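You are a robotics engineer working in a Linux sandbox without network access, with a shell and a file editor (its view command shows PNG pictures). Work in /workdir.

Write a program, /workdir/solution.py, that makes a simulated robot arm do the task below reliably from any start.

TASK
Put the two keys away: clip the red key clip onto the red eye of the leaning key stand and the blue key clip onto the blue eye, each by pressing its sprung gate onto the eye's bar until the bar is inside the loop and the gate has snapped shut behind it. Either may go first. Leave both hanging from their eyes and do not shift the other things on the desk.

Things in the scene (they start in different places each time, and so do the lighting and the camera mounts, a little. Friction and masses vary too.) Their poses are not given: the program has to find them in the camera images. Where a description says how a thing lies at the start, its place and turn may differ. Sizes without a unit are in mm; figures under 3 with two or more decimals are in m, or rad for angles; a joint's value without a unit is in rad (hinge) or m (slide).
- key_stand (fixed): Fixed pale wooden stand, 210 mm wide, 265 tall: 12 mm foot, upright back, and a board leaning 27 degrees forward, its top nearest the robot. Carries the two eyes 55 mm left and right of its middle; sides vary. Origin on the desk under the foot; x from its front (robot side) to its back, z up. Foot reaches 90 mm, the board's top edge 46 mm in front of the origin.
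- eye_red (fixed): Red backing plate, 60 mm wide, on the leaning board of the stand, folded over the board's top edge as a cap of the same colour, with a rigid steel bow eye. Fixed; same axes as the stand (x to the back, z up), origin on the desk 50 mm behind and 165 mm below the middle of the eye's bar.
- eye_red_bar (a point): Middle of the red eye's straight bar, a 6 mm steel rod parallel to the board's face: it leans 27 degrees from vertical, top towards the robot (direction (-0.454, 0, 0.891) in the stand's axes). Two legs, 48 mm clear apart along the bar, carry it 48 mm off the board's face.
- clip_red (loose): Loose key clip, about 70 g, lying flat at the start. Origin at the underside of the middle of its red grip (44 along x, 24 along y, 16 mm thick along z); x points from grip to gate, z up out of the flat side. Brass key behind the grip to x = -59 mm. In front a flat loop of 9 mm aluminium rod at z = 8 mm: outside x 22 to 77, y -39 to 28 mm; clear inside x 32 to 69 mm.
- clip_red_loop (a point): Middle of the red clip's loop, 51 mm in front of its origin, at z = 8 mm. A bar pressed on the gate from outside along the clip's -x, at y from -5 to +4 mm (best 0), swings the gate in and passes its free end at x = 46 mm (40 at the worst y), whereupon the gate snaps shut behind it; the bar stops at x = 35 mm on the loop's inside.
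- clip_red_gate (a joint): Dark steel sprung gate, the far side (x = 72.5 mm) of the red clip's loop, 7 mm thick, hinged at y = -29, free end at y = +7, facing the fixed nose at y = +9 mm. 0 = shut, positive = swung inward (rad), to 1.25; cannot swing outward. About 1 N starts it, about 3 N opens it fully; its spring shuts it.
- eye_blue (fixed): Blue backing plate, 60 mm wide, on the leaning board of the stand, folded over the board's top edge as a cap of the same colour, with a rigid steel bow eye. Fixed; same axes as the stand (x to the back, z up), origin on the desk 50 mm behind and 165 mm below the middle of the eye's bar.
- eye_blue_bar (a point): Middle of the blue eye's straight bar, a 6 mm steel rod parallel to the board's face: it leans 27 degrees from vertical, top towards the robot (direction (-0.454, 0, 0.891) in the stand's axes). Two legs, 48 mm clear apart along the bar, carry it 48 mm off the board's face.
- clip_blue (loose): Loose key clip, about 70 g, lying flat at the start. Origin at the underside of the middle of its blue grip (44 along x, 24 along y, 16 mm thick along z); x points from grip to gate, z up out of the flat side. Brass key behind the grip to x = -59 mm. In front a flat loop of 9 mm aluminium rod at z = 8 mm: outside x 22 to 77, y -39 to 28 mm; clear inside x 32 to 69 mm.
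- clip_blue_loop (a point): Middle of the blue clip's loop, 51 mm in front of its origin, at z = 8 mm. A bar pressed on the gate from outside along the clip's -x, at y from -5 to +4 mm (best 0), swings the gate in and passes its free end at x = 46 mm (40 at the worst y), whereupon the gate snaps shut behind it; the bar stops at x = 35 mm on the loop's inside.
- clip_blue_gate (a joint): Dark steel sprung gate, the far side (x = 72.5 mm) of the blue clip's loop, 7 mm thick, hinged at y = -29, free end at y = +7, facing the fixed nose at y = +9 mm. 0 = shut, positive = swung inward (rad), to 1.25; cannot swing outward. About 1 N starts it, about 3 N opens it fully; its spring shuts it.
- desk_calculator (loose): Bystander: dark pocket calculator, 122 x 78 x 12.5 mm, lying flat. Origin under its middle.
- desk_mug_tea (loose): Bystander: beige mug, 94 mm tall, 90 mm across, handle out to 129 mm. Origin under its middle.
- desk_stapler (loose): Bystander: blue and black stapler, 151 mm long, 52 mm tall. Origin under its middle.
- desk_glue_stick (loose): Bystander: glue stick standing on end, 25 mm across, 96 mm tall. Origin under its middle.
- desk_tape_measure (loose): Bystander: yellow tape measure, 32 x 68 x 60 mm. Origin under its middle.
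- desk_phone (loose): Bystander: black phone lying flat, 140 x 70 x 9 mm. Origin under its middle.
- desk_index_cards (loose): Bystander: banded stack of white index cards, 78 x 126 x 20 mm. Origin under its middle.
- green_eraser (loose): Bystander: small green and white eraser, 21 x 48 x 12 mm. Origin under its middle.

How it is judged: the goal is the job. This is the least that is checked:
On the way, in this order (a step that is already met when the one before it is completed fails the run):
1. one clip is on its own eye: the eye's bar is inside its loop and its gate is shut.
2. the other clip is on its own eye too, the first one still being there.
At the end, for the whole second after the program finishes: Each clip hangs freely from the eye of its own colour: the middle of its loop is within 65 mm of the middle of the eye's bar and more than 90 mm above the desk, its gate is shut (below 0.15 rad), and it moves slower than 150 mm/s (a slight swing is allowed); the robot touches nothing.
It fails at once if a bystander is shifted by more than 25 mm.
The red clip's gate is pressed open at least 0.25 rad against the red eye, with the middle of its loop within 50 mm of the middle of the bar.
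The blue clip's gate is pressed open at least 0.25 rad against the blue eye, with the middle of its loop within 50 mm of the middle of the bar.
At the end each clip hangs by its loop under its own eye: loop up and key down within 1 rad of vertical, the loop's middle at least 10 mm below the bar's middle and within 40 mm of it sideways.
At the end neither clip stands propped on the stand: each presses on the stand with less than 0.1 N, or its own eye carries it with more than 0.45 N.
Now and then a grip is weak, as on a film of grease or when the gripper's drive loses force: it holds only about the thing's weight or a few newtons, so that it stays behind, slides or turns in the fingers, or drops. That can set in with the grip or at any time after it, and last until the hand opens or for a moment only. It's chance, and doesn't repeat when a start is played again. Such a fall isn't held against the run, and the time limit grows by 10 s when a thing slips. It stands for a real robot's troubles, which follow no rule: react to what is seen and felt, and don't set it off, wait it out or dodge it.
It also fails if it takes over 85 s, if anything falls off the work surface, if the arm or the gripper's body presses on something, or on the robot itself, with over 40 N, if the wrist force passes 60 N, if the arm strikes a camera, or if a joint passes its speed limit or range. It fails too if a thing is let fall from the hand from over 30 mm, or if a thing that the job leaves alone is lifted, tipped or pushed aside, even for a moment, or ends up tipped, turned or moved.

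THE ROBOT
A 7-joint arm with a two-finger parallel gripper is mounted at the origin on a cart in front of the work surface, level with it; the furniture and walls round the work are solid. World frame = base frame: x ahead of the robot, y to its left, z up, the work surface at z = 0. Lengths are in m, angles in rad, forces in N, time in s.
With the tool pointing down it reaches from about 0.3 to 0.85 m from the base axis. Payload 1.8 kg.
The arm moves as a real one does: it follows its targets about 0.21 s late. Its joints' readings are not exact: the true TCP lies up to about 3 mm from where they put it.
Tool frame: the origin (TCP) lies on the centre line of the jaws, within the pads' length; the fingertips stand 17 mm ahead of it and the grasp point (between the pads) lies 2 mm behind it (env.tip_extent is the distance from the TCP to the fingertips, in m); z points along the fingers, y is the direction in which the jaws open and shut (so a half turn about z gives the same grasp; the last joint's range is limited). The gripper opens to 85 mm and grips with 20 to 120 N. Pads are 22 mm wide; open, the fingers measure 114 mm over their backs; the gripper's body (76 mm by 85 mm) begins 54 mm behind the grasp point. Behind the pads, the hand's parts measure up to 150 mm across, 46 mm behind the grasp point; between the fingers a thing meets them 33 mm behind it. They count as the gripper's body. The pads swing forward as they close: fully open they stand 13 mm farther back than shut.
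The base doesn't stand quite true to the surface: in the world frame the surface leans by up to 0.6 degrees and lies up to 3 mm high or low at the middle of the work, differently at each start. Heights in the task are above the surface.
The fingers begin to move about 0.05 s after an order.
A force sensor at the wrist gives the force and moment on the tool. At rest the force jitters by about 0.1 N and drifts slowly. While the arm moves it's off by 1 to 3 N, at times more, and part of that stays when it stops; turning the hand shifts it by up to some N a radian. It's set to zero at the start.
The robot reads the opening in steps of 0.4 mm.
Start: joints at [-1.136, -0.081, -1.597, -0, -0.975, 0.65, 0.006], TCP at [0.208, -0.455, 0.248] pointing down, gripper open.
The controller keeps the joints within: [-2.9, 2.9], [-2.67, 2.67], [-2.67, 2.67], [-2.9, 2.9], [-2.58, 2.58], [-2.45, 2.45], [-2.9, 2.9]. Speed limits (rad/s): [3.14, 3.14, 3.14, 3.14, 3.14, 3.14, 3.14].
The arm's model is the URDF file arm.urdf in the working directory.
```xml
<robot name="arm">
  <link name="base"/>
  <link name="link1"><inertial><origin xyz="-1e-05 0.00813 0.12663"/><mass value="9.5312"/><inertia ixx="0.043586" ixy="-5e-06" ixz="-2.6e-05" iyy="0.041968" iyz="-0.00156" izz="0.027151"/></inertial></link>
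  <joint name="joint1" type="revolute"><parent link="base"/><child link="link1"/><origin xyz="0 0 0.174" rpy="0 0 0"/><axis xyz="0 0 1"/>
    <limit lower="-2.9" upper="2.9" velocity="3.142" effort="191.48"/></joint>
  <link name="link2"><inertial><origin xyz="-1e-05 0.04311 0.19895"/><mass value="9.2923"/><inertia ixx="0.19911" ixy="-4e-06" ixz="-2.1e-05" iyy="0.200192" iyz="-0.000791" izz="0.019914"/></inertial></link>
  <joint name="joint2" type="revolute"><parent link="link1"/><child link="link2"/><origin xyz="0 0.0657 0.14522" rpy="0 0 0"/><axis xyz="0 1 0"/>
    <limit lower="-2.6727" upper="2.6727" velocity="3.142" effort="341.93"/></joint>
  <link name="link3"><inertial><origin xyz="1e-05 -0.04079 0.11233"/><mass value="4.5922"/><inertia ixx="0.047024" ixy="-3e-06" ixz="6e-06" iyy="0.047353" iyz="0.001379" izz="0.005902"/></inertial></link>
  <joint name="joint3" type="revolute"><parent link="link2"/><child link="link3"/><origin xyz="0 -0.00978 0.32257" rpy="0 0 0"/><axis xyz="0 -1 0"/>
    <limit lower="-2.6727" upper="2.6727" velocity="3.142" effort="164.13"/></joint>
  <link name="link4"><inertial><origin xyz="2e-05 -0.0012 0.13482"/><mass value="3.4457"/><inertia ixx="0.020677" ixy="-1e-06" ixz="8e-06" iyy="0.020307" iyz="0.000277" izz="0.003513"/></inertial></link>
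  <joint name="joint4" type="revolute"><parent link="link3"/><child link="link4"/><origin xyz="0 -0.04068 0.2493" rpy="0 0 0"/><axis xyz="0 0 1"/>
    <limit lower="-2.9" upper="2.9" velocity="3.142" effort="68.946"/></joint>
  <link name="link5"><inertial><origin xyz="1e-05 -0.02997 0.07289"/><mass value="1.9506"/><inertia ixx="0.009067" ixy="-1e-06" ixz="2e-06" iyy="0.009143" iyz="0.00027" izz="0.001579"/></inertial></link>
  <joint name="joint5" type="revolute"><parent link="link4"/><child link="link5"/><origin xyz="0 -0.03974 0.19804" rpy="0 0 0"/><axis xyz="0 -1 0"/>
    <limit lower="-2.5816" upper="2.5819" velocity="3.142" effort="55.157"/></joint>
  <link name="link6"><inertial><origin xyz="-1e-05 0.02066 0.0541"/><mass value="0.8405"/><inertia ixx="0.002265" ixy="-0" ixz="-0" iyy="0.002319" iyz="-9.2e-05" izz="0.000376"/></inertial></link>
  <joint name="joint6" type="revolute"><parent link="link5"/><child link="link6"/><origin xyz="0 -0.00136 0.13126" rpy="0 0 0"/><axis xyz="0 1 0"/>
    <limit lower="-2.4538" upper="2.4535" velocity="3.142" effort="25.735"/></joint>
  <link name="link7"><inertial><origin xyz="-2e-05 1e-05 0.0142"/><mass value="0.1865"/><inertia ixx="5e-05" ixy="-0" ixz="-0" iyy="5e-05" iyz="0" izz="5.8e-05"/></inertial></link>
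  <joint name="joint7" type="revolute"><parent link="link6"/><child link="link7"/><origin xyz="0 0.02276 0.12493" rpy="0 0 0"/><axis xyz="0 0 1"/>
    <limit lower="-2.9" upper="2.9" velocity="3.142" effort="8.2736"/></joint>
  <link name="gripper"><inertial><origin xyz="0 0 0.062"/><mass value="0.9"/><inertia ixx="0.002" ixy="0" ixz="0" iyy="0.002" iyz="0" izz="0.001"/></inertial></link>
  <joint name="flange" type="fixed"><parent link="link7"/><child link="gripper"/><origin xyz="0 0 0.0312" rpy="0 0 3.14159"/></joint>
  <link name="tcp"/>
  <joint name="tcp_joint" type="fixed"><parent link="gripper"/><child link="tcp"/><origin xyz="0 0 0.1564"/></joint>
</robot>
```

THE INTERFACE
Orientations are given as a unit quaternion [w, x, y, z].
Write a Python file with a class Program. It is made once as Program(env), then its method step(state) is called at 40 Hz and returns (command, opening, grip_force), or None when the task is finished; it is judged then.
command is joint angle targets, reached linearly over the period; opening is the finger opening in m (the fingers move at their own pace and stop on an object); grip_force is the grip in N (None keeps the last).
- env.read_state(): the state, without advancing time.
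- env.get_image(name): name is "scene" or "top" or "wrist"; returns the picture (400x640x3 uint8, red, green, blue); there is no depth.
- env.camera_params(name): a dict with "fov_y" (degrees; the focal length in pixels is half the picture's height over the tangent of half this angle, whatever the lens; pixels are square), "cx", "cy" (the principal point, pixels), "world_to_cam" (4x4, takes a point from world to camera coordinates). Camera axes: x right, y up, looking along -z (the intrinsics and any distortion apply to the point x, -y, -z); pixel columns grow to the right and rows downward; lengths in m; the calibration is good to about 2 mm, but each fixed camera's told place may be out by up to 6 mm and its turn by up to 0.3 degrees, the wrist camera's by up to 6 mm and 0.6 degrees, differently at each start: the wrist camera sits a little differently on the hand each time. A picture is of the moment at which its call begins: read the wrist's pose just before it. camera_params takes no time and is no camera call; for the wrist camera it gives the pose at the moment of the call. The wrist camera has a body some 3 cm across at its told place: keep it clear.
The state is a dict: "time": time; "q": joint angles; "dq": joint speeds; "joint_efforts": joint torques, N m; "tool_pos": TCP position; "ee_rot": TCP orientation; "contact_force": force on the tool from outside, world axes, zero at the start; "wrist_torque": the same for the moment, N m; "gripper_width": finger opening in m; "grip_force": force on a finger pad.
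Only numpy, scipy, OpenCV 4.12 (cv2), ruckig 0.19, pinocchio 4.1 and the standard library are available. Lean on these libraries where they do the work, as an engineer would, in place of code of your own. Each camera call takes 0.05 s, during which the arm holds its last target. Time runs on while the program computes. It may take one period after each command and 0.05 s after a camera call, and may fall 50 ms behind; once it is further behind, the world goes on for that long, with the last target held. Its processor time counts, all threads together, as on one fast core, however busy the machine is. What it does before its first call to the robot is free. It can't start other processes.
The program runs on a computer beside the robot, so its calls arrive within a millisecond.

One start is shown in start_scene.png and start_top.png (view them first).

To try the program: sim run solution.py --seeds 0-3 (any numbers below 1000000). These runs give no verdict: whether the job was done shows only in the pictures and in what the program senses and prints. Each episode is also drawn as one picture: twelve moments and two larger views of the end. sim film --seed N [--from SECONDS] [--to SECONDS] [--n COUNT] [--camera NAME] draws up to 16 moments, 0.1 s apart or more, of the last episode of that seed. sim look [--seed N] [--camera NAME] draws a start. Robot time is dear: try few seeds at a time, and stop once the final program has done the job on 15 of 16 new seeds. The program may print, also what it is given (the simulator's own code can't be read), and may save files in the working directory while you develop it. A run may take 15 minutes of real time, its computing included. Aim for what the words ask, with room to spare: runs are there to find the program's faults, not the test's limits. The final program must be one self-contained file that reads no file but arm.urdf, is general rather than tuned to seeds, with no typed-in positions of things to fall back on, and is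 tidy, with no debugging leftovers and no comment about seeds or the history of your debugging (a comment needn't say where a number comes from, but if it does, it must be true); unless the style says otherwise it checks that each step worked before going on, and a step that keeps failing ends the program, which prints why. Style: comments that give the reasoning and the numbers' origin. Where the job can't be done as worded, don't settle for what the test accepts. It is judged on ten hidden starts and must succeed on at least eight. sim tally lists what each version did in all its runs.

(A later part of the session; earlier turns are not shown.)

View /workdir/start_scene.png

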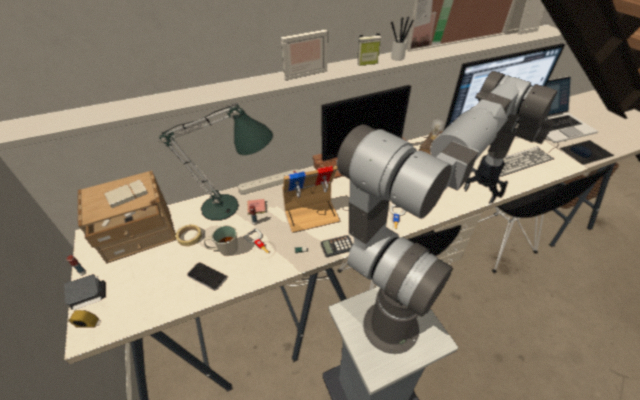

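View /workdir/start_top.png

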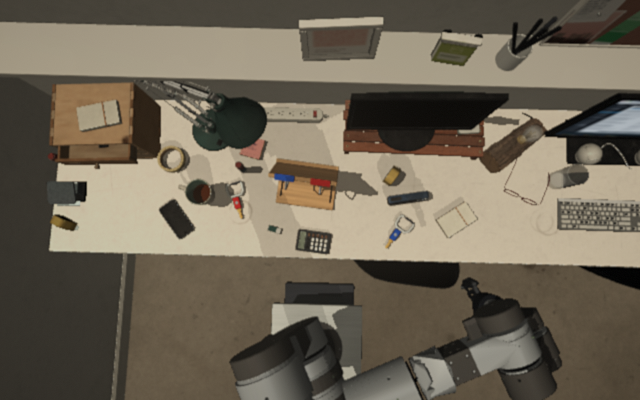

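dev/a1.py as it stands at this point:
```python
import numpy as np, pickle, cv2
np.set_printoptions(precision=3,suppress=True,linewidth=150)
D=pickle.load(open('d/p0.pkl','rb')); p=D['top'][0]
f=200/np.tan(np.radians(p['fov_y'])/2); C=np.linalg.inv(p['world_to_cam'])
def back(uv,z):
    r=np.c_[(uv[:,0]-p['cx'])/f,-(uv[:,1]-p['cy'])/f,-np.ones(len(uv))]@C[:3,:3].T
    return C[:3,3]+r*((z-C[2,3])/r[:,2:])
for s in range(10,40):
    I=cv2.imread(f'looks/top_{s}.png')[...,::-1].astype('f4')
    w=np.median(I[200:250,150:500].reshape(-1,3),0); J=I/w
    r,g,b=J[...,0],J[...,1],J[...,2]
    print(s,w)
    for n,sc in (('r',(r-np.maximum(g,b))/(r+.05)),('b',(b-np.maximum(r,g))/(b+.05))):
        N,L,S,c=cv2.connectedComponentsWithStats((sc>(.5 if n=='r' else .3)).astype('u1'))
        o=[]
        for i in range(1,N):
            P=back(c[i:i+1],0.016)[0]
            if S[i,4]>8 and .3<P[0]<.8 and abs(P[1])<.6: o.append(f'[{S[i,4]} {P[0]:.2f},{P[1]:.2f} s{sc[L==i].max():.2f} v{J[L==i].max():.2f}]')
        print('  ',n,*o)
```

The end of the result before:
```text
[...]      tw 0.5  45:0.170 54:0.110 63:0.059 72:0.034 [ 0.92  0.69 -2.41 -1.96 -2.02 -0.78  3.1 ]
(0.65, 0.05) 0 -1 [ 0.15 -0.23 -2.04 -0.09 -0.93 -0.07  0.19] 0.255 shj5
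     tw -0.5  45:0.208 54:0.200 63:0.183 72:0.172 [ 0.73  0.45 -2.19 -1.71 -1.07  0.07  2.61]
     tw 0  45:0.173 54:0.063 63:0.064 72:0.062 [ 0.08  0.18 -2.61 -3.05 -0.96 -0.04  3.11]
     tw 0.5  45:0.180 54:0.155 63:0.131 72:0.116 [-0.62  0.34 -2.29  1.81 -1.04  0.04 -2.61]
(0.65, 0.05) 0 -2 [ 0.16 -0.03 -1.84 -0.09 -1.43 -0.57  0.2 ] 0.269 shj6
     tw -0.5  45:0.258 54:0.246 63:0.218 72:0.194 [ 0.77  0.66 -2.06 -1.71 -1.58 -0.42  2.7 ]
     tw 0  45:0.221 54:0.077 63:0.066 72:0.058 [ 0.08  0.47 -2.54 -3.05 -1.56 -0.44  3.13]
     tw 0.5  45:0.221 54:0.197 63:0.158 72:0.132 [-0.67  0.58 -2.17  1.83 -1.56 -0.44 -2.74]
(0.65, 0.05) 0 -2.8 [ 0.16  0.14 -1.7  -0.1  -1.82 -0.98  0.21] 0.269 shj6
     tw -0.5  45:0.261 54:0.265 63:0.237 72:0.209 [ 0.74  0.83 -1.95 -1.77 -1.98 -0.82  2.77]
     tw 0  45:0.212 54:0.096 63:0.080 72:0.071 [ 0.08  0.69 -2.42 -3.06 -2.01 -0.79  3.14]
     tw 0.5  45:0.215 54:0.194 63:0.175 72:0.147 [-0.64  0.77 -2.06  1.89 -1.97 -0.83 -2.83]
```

```bash
cd /workdir; for s in $(seq 40 79); do f=$(sim look --seed $s --camera top | awk '{print $2}'); mv $f looks/top_$s.png; done; cat > dev/a3.py <<'E'
import numpy as np, pickle, cv2
D=pickle.load(open('d/p0.pkl','rb')); p=D['top'][0]
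f=200/np.tan(np.radians(p['fov_y'])/2); C=np.linalg.inv(p['world_to_cam'])
tiles=[]
for s in range(10,80):
    B=cv2.imread(f'looks/top_{s}.png'); I=B[...,::-1].astype('f4')
    w=np.median(I[200:250,150:500].reshape(-1,3),0); J=I/w
    r,g,b=J[...,0],J[...,1],J[...,2]
    for n,sc in (('r',(r-np.maximum(g,b))/(r+.05)),('b',(b-np.maximum(r,g))/(b+.05))):
        N,L,S,c=cv2.connectedComponentsWithStats((sc>(.5 if n=='r' else .3)).astype('u1'))
        for i in range(1,N):
            if 25<S[i,4]<80 and J[L==i].max()>.75 and 150<c[i,1]<225 and 170<c[i,0]<470:
                t=cv2.resize(cv2.getRectSubPix(B,(72,72),tuple(c[i])),None,fx=3.3,fy=3.3,interpolation=cv2.INTER_CUBIC)
                cv2.circle(t,(119,119),int(75/3.55*3.3),(0,255,0),1); cv2.putText(t,str(s),(2,20),0,.7,(0,0,255),2)
                yy,xx=np.mgrid[:72,:72]; P=cv2.getRectSubPix(J.astype('f4'),(72,72),tuple(c[i])).min(2); rr=np.hypot(yy-36,xx-36)
                tiles.append((-((P<.55)&(rr>22)&(rr<32)).sum(),s,t))
tiles.sort(key=lambda t:t[:2]); t=[x[2] for x in tiles[:40]]
cv2.imwrite('m.png',np.vstack([np.hstack(t[i:i+8]) for i in range(0,40,8)]))
E
python3 dev/a3.py
```

View /workdir/m.png

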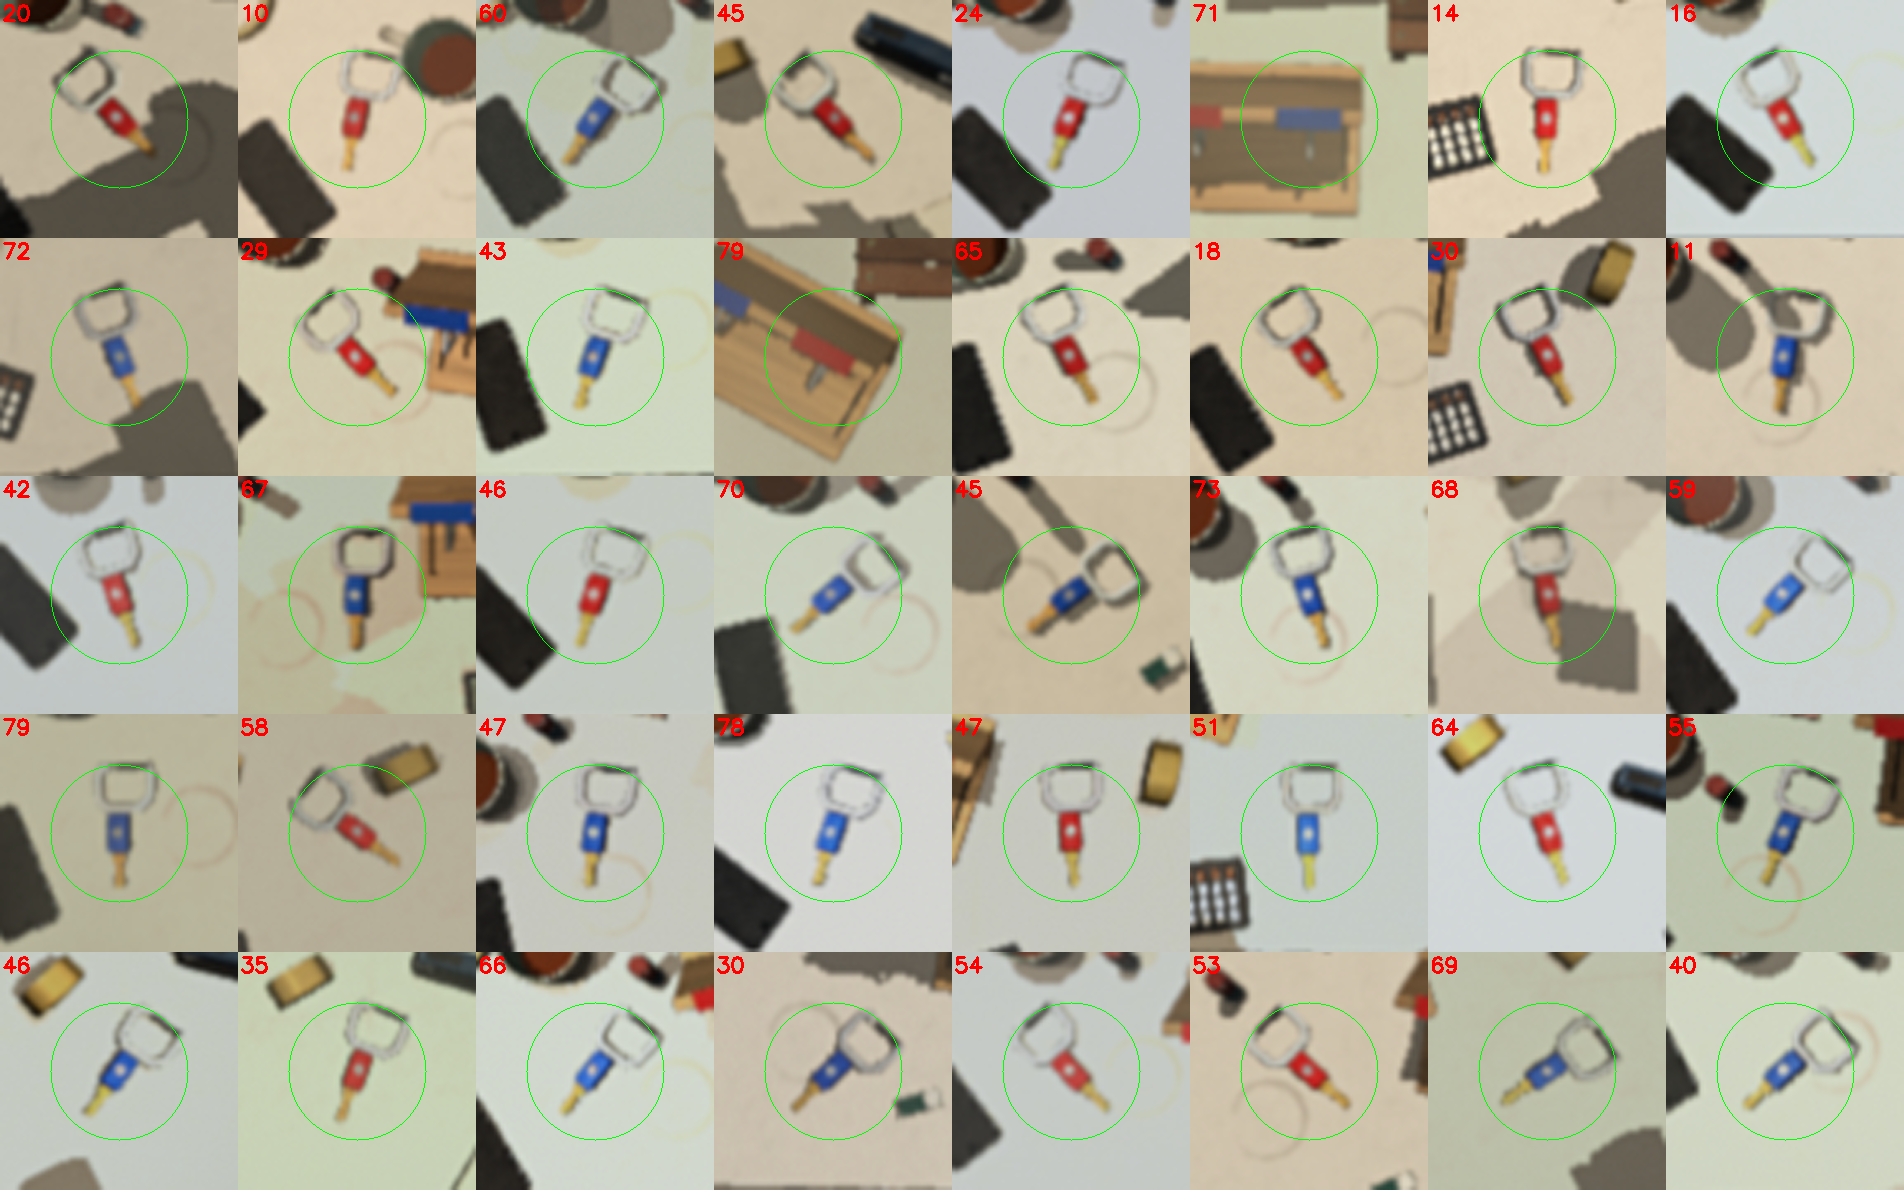

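```bash
cd /workdir; cat > dev/core.py <<'E'
import numpy as np, pinocchio as pin, cv2, pickle
from scipy.interpolate import CubicSpline
DT=.025
def rot(axis,a):
    v=np.zeros(3); v['xyz'.index(axis)]=a; return pin.exp3(v)
def pose(R=np.eye(3),p=(0,0,0)):
    M=np.eye(4); M[:3,:3]=R; M[:3,3]=p; return M
FLIP=np.diag([1.,-1,-1])
class Base:
    def __init__(s,env):
        s.env=env; s.m=pin.buildModelFromUrdf('arm.urdf'); s.d=s.m.createData(); s.F=s.m.getFrameId('tcp')
        s.st=env.read_state(); s.q=s.st['q'].copy(); s.open=.085; s.force=40; s.g=s.run(); s.shots=[]; s.log=[]
    def fk(s,q):
        pin.framesForwardKinematics(s.m,s.d,q); return s.d.oMf[s.F].homogeneous.copy()
    def ik(s,G,q,b):
        q=q.copy(); G=pin.SE3(G)
        for i in range(60):
            J=pin.computeFrameJacobian(s.m,s.d,q,s.F,pin.LOCAL); pin.framesForwardKinematics(s.m,s.d,q)
            e=np.r_[pin.log6(s.d.oMf[s.F].actInv(G)).vector,b-q[4]-q[5]]
            if np.abs(e).max()<1e-6: return q
            A=np.vstack([J,[0,0,0,0,1,1,0]]); dq=np.linalg.solve(A.T@A+1e-7*np.eye(7),A.T@e)
            q+=dq*min(1,.3/np.abs(dq).max())
        raise RuntimeError('ik')
    def step(s,st):
        s.st=st; s.log.append(np.r_[st['time'],s.q,st['q'],st['tool_pos'],st['contact_force'],st['wrist_torque'],st['gripper_width'],st['grip_force']])
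        try: next(s.g)
        except StopIteration:
            pickle.dump((s.shots,np.array(s.log)),open(s.out,'wb')); return None
        return s.q,s.open,s.force
    def wait(s,t):
        for _ in range(round(t/DT)): yield
    def move(s,G,b=-.3,v=.3):
        A=s.fk(s.q); w=pin.log3(A[:3,:3].T@G[:3,:3]); b0=s.q[4]+s.q[5]; Q=[s.q]; U=np.linspace(0,1,20)
        for u in U[1:]: Q.append(s.ik(pose(A[:3,:3]@pin.exp3(w*u),A[:3,3]*(1-u)+G[:3,3]*u),Q[-1],b0+(b-b0)*u))
        T=max(.4,1.9*np.linalg.norm(A[:3,3]-G[:3,3])/v,1.9*np.abs(np.diff(Q,axis=0)).max()*19/1.5); n=int(T/DT)+1; c=CubicSpline(U,Q)
        for i in range(1,n+1):
            u=i/n; s.q=c(u**3*(10-15*u+6*u*u)); yield
    def shot(s,tag,cam='wrist'):
        st=s.env.read_state(); p=s.env.camera_params(cam); s.shots.append(dict(tag=tag,cam=cam,st=st,p=p,I=s.env.get_image(cam),qc=s.q.copy()))
E
cat dev/core.py - > dev/p1.py <<'E'
class Program(Base):
    out='d/p1.pkl'
    def run(s):
        s.shot('top','top'); s.shot('start')
        def down(x,y,z,h,pt=0): return pose(rot('z',h)@rot('y',-pt)@FLIP,(x,y,z))
        yield from s.move(down(.485,-.355,.12,-.2)); yield from s.wait(.6); s.shot('red12')
        s.open=0; yield from s.wait(1.); s.shot('red12closed')
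        s.open=.05
        yield from s.move(down(.495,-.358,.06,-.2)); yield from s.wait(.6); s.shot('red06')
        yield from s.move(down(.495,-.358,.06,.8)); yield from s.wait(.6); s.shot('red06r')
        yield from s.move(down(.495,-.358,.06,-.2))
        yield from s.move(down(.495,-.358,.022,-.2),v=.1); yield from s.wait(.6); s.shot('red02')
        s.open=0; yield from s.wait(1.); s.shot('grasp')
        yield from s.move(down(.495,-.358,.14,-.2)); yield from s.wait(.6); s.shot('lift')
        yaw=.345; c=np.array([.580,.037,0]); R=rot('z',yaw)   # caps' middle
        def sp(x,y,z,pt,h=0): return down(*(c+R@[x+.04,y,z]),yaw+h,pt)
        yield from s.move(sp(-.19,-.055,.14,.3),-1); yield from s.wait(.6); s.shot('lane')
        yield from s.move(sp(-.15,-.055,.125,.47),-1.3); yield from s.wait(.6); s.shot('pre'); s.shot('pre_s','scene')
        yield from s.move(sp(-.17,0,.15,.75),-1.5); yield from s.wait(.6); s.shot('mid43'); s.shot('mid_s','scene')
        yield from s.move(sp(-.17,.04,.15,.7,-.4),-1.5); yield from s.wait(.6); s.shot('left')
        yield from s.move(sp(-.17,-.04,.15,.7,.4),-1.5); yield from s.wait(.6); s.shot('right')
        yield from s.move(sp(-.14,0,.24,.45),-1); yield from s.wait(.6); s.shot('high')
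E
sim run dev/p1.py --seeds 1; cat > dev/show.py <<'E'
import pickle,sys,cv2,numpy as np
S,L=pickle.load(open(sys.argv[1],'rb'))
I=[]
for s in S:
    if len(sys.argv)>2 and not any(s['tag'].startswith(a) for a in sys.argv[2:]): continue
    J=s['I'][...,::-1].copy(); cv2.putText(J,'%s %.1f'%(s['tag'],s['st']['time']),(5,20),0,.7,(0,200,0),2); I.append(J)
while len(I)%3: I.append(I[0]*0)
cv2.imwrite('m.png',np.vstack([np.hstack(I[i:i+3]) for i in range(0,len(I),3)]))
E
python3 dev/show.py d/p1.pkl start red grasp lift lane pre mid left right high
```

View /workdir/m.png

```text
seed 1: ran (29.65 s)
  peaks (forces smoothed over 0.04 s; joint_speed as a share of its limit): {'wrist_N': 5.45, 'joint_speed': 0.44}
seed 1 drawn, picture: /workdir/pics/film_2_1.png
1 run
```

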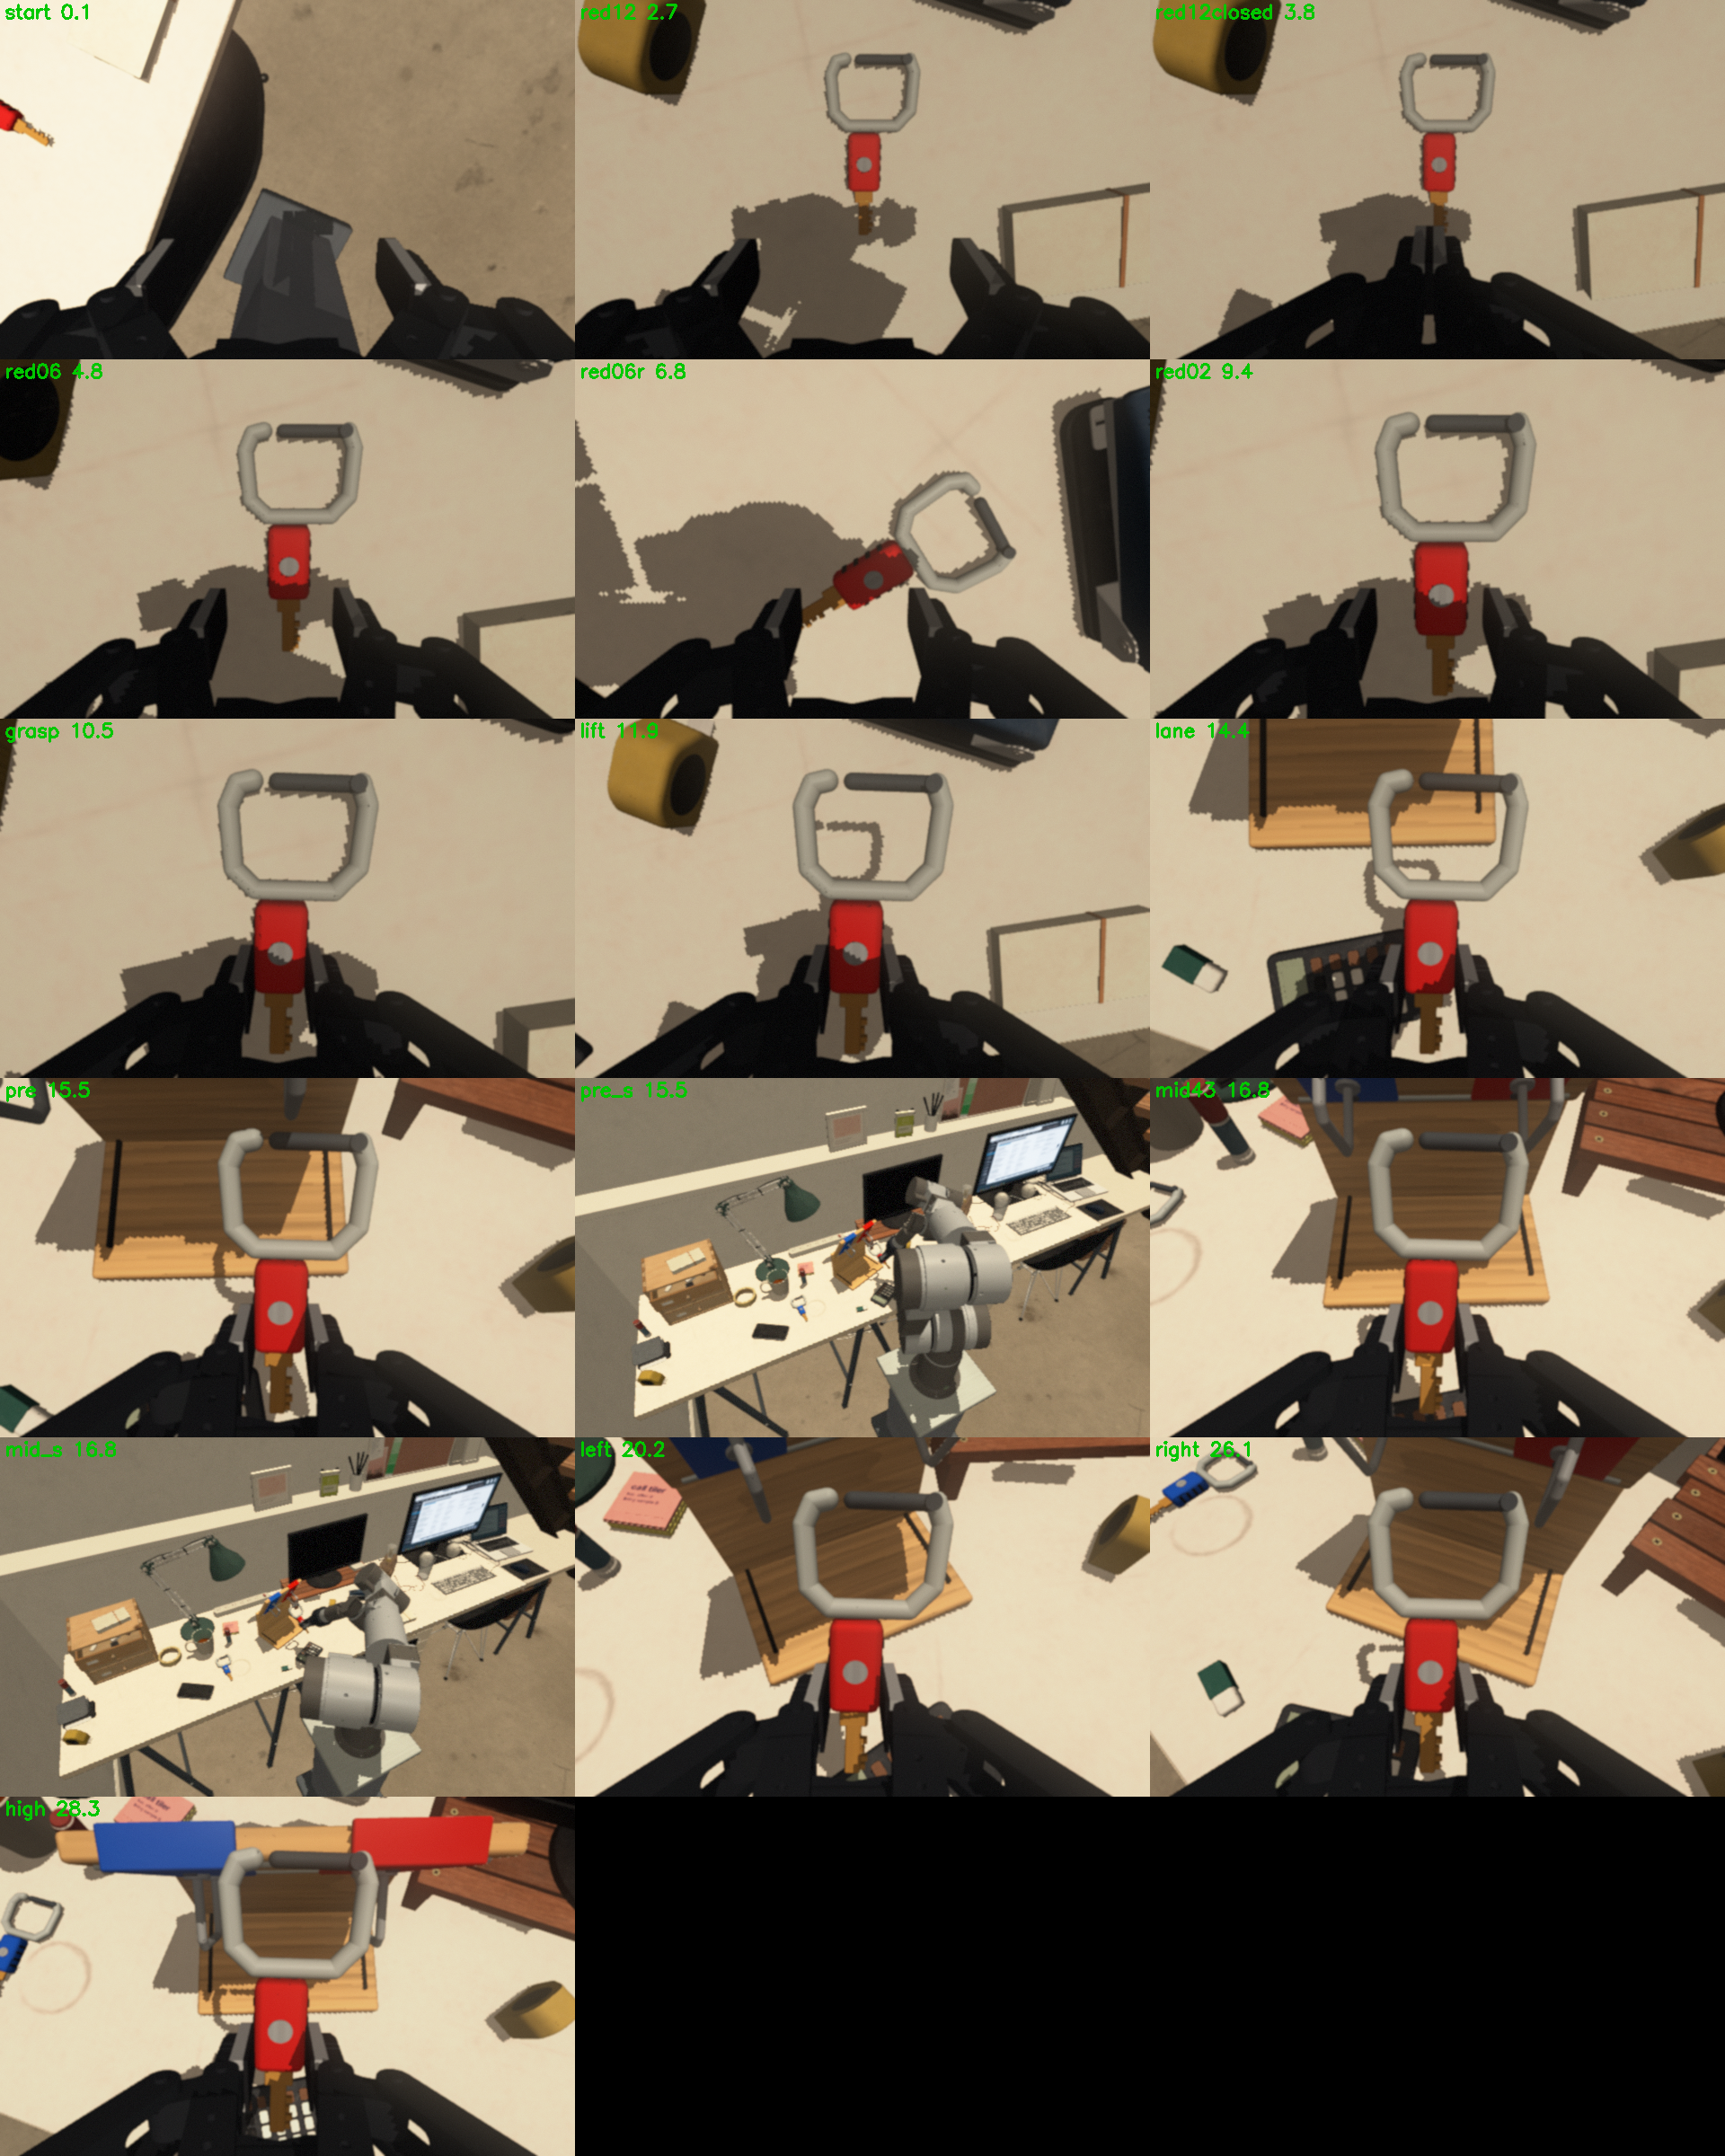

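```bash
cd /workdir; cat > dev/a4.py <<'E'
import pickle,cv2,numpy as np
from scipy.spatial.transform import Rotation as R
np.set_printoptions(precision=4,suppress=True,linewidth=170)
S,L=pickle.load(open('d/p1.pkl','rb')); D={s['tag']:s for s in S}
for s in S: print(s['tag'],s['st']['q']-s['qc'],s['st']['tool_pos'],s['st']['contact_force'].round(1),s['st']['wrist_torque'].round(2),round(s['st']['gripper_width'],4),round(s['st']['grip_force'],1))
def ortho(s,z):
    p=s['p']; st=s['st']; f=200/np.tan(np.radians(p['fov_y'])/2)
    xs=np.arange(.09,-.065,-.000166); ys=np.arange(-.05,.05,.000166)
    P=np.stack(np.broadcast_arrays(xs[:,None],ys[None],z),-1)@R.from_quat(st['ee_rot'],scalar_first=True).as_matrix().T+st['tool_pos']
    c=P@p['world_to_cam'][:3,:3].T+p['world_to_cam'][:3,3]
    O=cv2.remap(s['I'][...,::-1],(p['cx']-f*c[...,0]/c[...,2]).astype('f4'),(p['cy']+f*c[...,1]/c[...,2]).astype('f4'),cv2.INTER_CUBIC)
    for k in np.arange(0,930,60.24): O[int(k),::4]=(0,255,0)
    for k in np.arange(0,600,60.24): O[::4,int(k)]=(0,255,0)
    return O
a=np.hstack([ortho(D[k],z) for k,z in(('lift',.014),('mid43',.006),('red12',.112))])
b=cv2.resize(D['mid43']['I'][:130,150:500,::-1],None,fx=5,fy=5,interpolation=cv2.INTER_CUBIC)
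c=cv2.resize(D['high']['I'][:200,50:600,::-1],None,fx=3.2,fy=3.2,interpolation=cv2.INTER_CUBIC)
W=a.shape[1]; pad=lambda x:np.pad(x,((0,0),(0,W-x.shape[1]),(0,0)))
cv2.imwrite('m.png',np.vstack([a,pad(b),pad(c)]))
def plot(t,Y,h=300,w=1800):
    O=np.full((h,w,3),255,'u1'); lo,hi=Y.min(),Y.max()
    for k,y in enumerate(Y.T): cv2.polylines(O,[np.c_[t/t[-1]*w,h-5-(y-lo)/(hi-lo)*(h-10)].astype('i4')],0,[(0,0,255),(0,160,0),(255,0,0),(0,0,0),(0,200,200),(200,0,200),(200,200,0)][k])
    cv2.putText(O,'%.3f..%.3f'%(lo,hi),(5,20),0,.6,0); return O
cv2.imwrite('m2.png',np.vstack([plot(L[:,0],L[:,18:21]),plot(L[:,0],L[:,21:24]),plot(L[8:,0],np.clip(L[8:,8:15]-L[:-8,1:8],-.02,.02)),plot(L[:,0],L[:,24:25])]))
E
python3 dev/a4.py
```

View /workdir/m.png

View /workdir/m2.png

```text
top [0. 0. 0. 0. 0. 0. 0.] [ 0.2058 -0.4491  0.2392] [0. 0. 0.] [ 0.   -0.01  0.  ] 0.0854 0.0
start [ 0.      0.0007 -0.0011  0.0002 -0.0004  0.0002  0.    ] [ 0.2055 -0.4484  0.2382] [-0.1  0.5 -1.3] [0.04 0.01 0.  ] 0.0854 0.0
red12 [-0.0002 -0.0002 -0.0001  0.0001 -0.0001  0.0001 -0.    ] [ 0.4849 -0.355   0.1201] [ 0.5  1.7 -0.4] [0.03 0.   0.02] 0.085 0.0
red12closed [ 0. -0. -0.  0. -0.  0. -0.] [ 0.485 -0.355  0.12 ] [ 0.5  1.9 -0.3] [0.04 0.01 0.03] 0.0 0.0
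red06 [-0.     -0.0009  0.001  -0.      0.      0.0001 -0.0001] [ 0.4956 -0.3585  0.061 ] [1.  1.6 0.1] [0.02 0.   0.03] 0.0502 0.0
red06r [-0.     -0.      0.     -0.      0.      0.0001  0.0002] [ 0.495 -0.358  0.06 ] [-0.   2.9 -0.1] [0.03 0.   0.04] 0.0502 0.0
red02 [ 0.     -0.0002  0.0001 -0.0001 -0.      0.     -0.    ] [ 0.4951 -0.3581  0.0222] [ 0.6  1.7 -0.2] [0.03 0.01 0.03] 0.0502 0.0
grasp [ 0.0001 -0.0004  0.0003 -0.      0.0007 -0.0005  0.0003] [ 0.4956 -0.3584  0.0224] [0.8 1.5 4. ] [ 0.04 -0.08  0.02] 0.023 39.8
lift [ 0.      0.0005 -0.0005  0.      0.0001 -0.0001  0.0002] [ 0.4948 -0.3578  0.1394] [ 0.6  1.3 -1.2] [0.02 0.02 0.01] 0.023 39.3
lane [-0.0003  0.0003  0.0002 -0.0001  0.0001  0.0001  0.    ] [ 0.4575 -0.0657  0.14  ] [ 0.   2.2 -0.6] [-0.07  0.28  0.04] 0.023 39.3
pre [ 0.0008 -0.0009  0.0003 -0.0005  0.0002  0.0005  0.0003] [ 0.4953 -0.0518  0.1255] [-0.1  1.8 -0.5] [-0.15  0.43  0.04] 0.023 39.3
pre_s [ 0.0006 -0.0007  0.0002 -0.0003  0.0001  0.0003  0.0001] [ 0.4953 -0.0519  0.1254] [-0.2  2.1 -0.6] [-0.15  0.43  0.03] 0.023 39.3
mid43 [ 0.0007  0.0018  0.001  -0.0006  0.0003 -0.      0.0003] [ 0.4577 -0.007   0.1498] [-0.7  1.8 -0.3] [-0.21  0.61  0.03] 0.023 39.3
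mid_s [ 0.0006  0.0014  0.0007 -0.0005  0.0002 -0.      0.0002] [ 0.4577 -0.0069  0.1498] [-0.9  1.8 -0.4] [-0.22  0.61  0.01] 0.023 39.3
left [-0.0002 -0.0001 -0.0016  0.0002  0.0001 -0.0001 -0.    ] [0.4436 0.0305 0.149 ] [-0.4  1.6 -0.5] [0.04 0.63 0.02] 0.023 39.3
right [ 0.     -0.     -0.      0.0001 -0.     -0.     -0.    ] [ 0.4712 -0.0446  0.15  ] [-0.6  2.2 -0.4] [-0.41  0.46  0.05] 0.023 39.3
high [-0.0004  0.0003 -0.0003  0.0003 -0.0006  0.0004 -0.0001] [0.4854 0.0032 0.2395] [ 0.2  2.1 -0.8] [-0.13  0.41  0.04] 0.023 39.3
```

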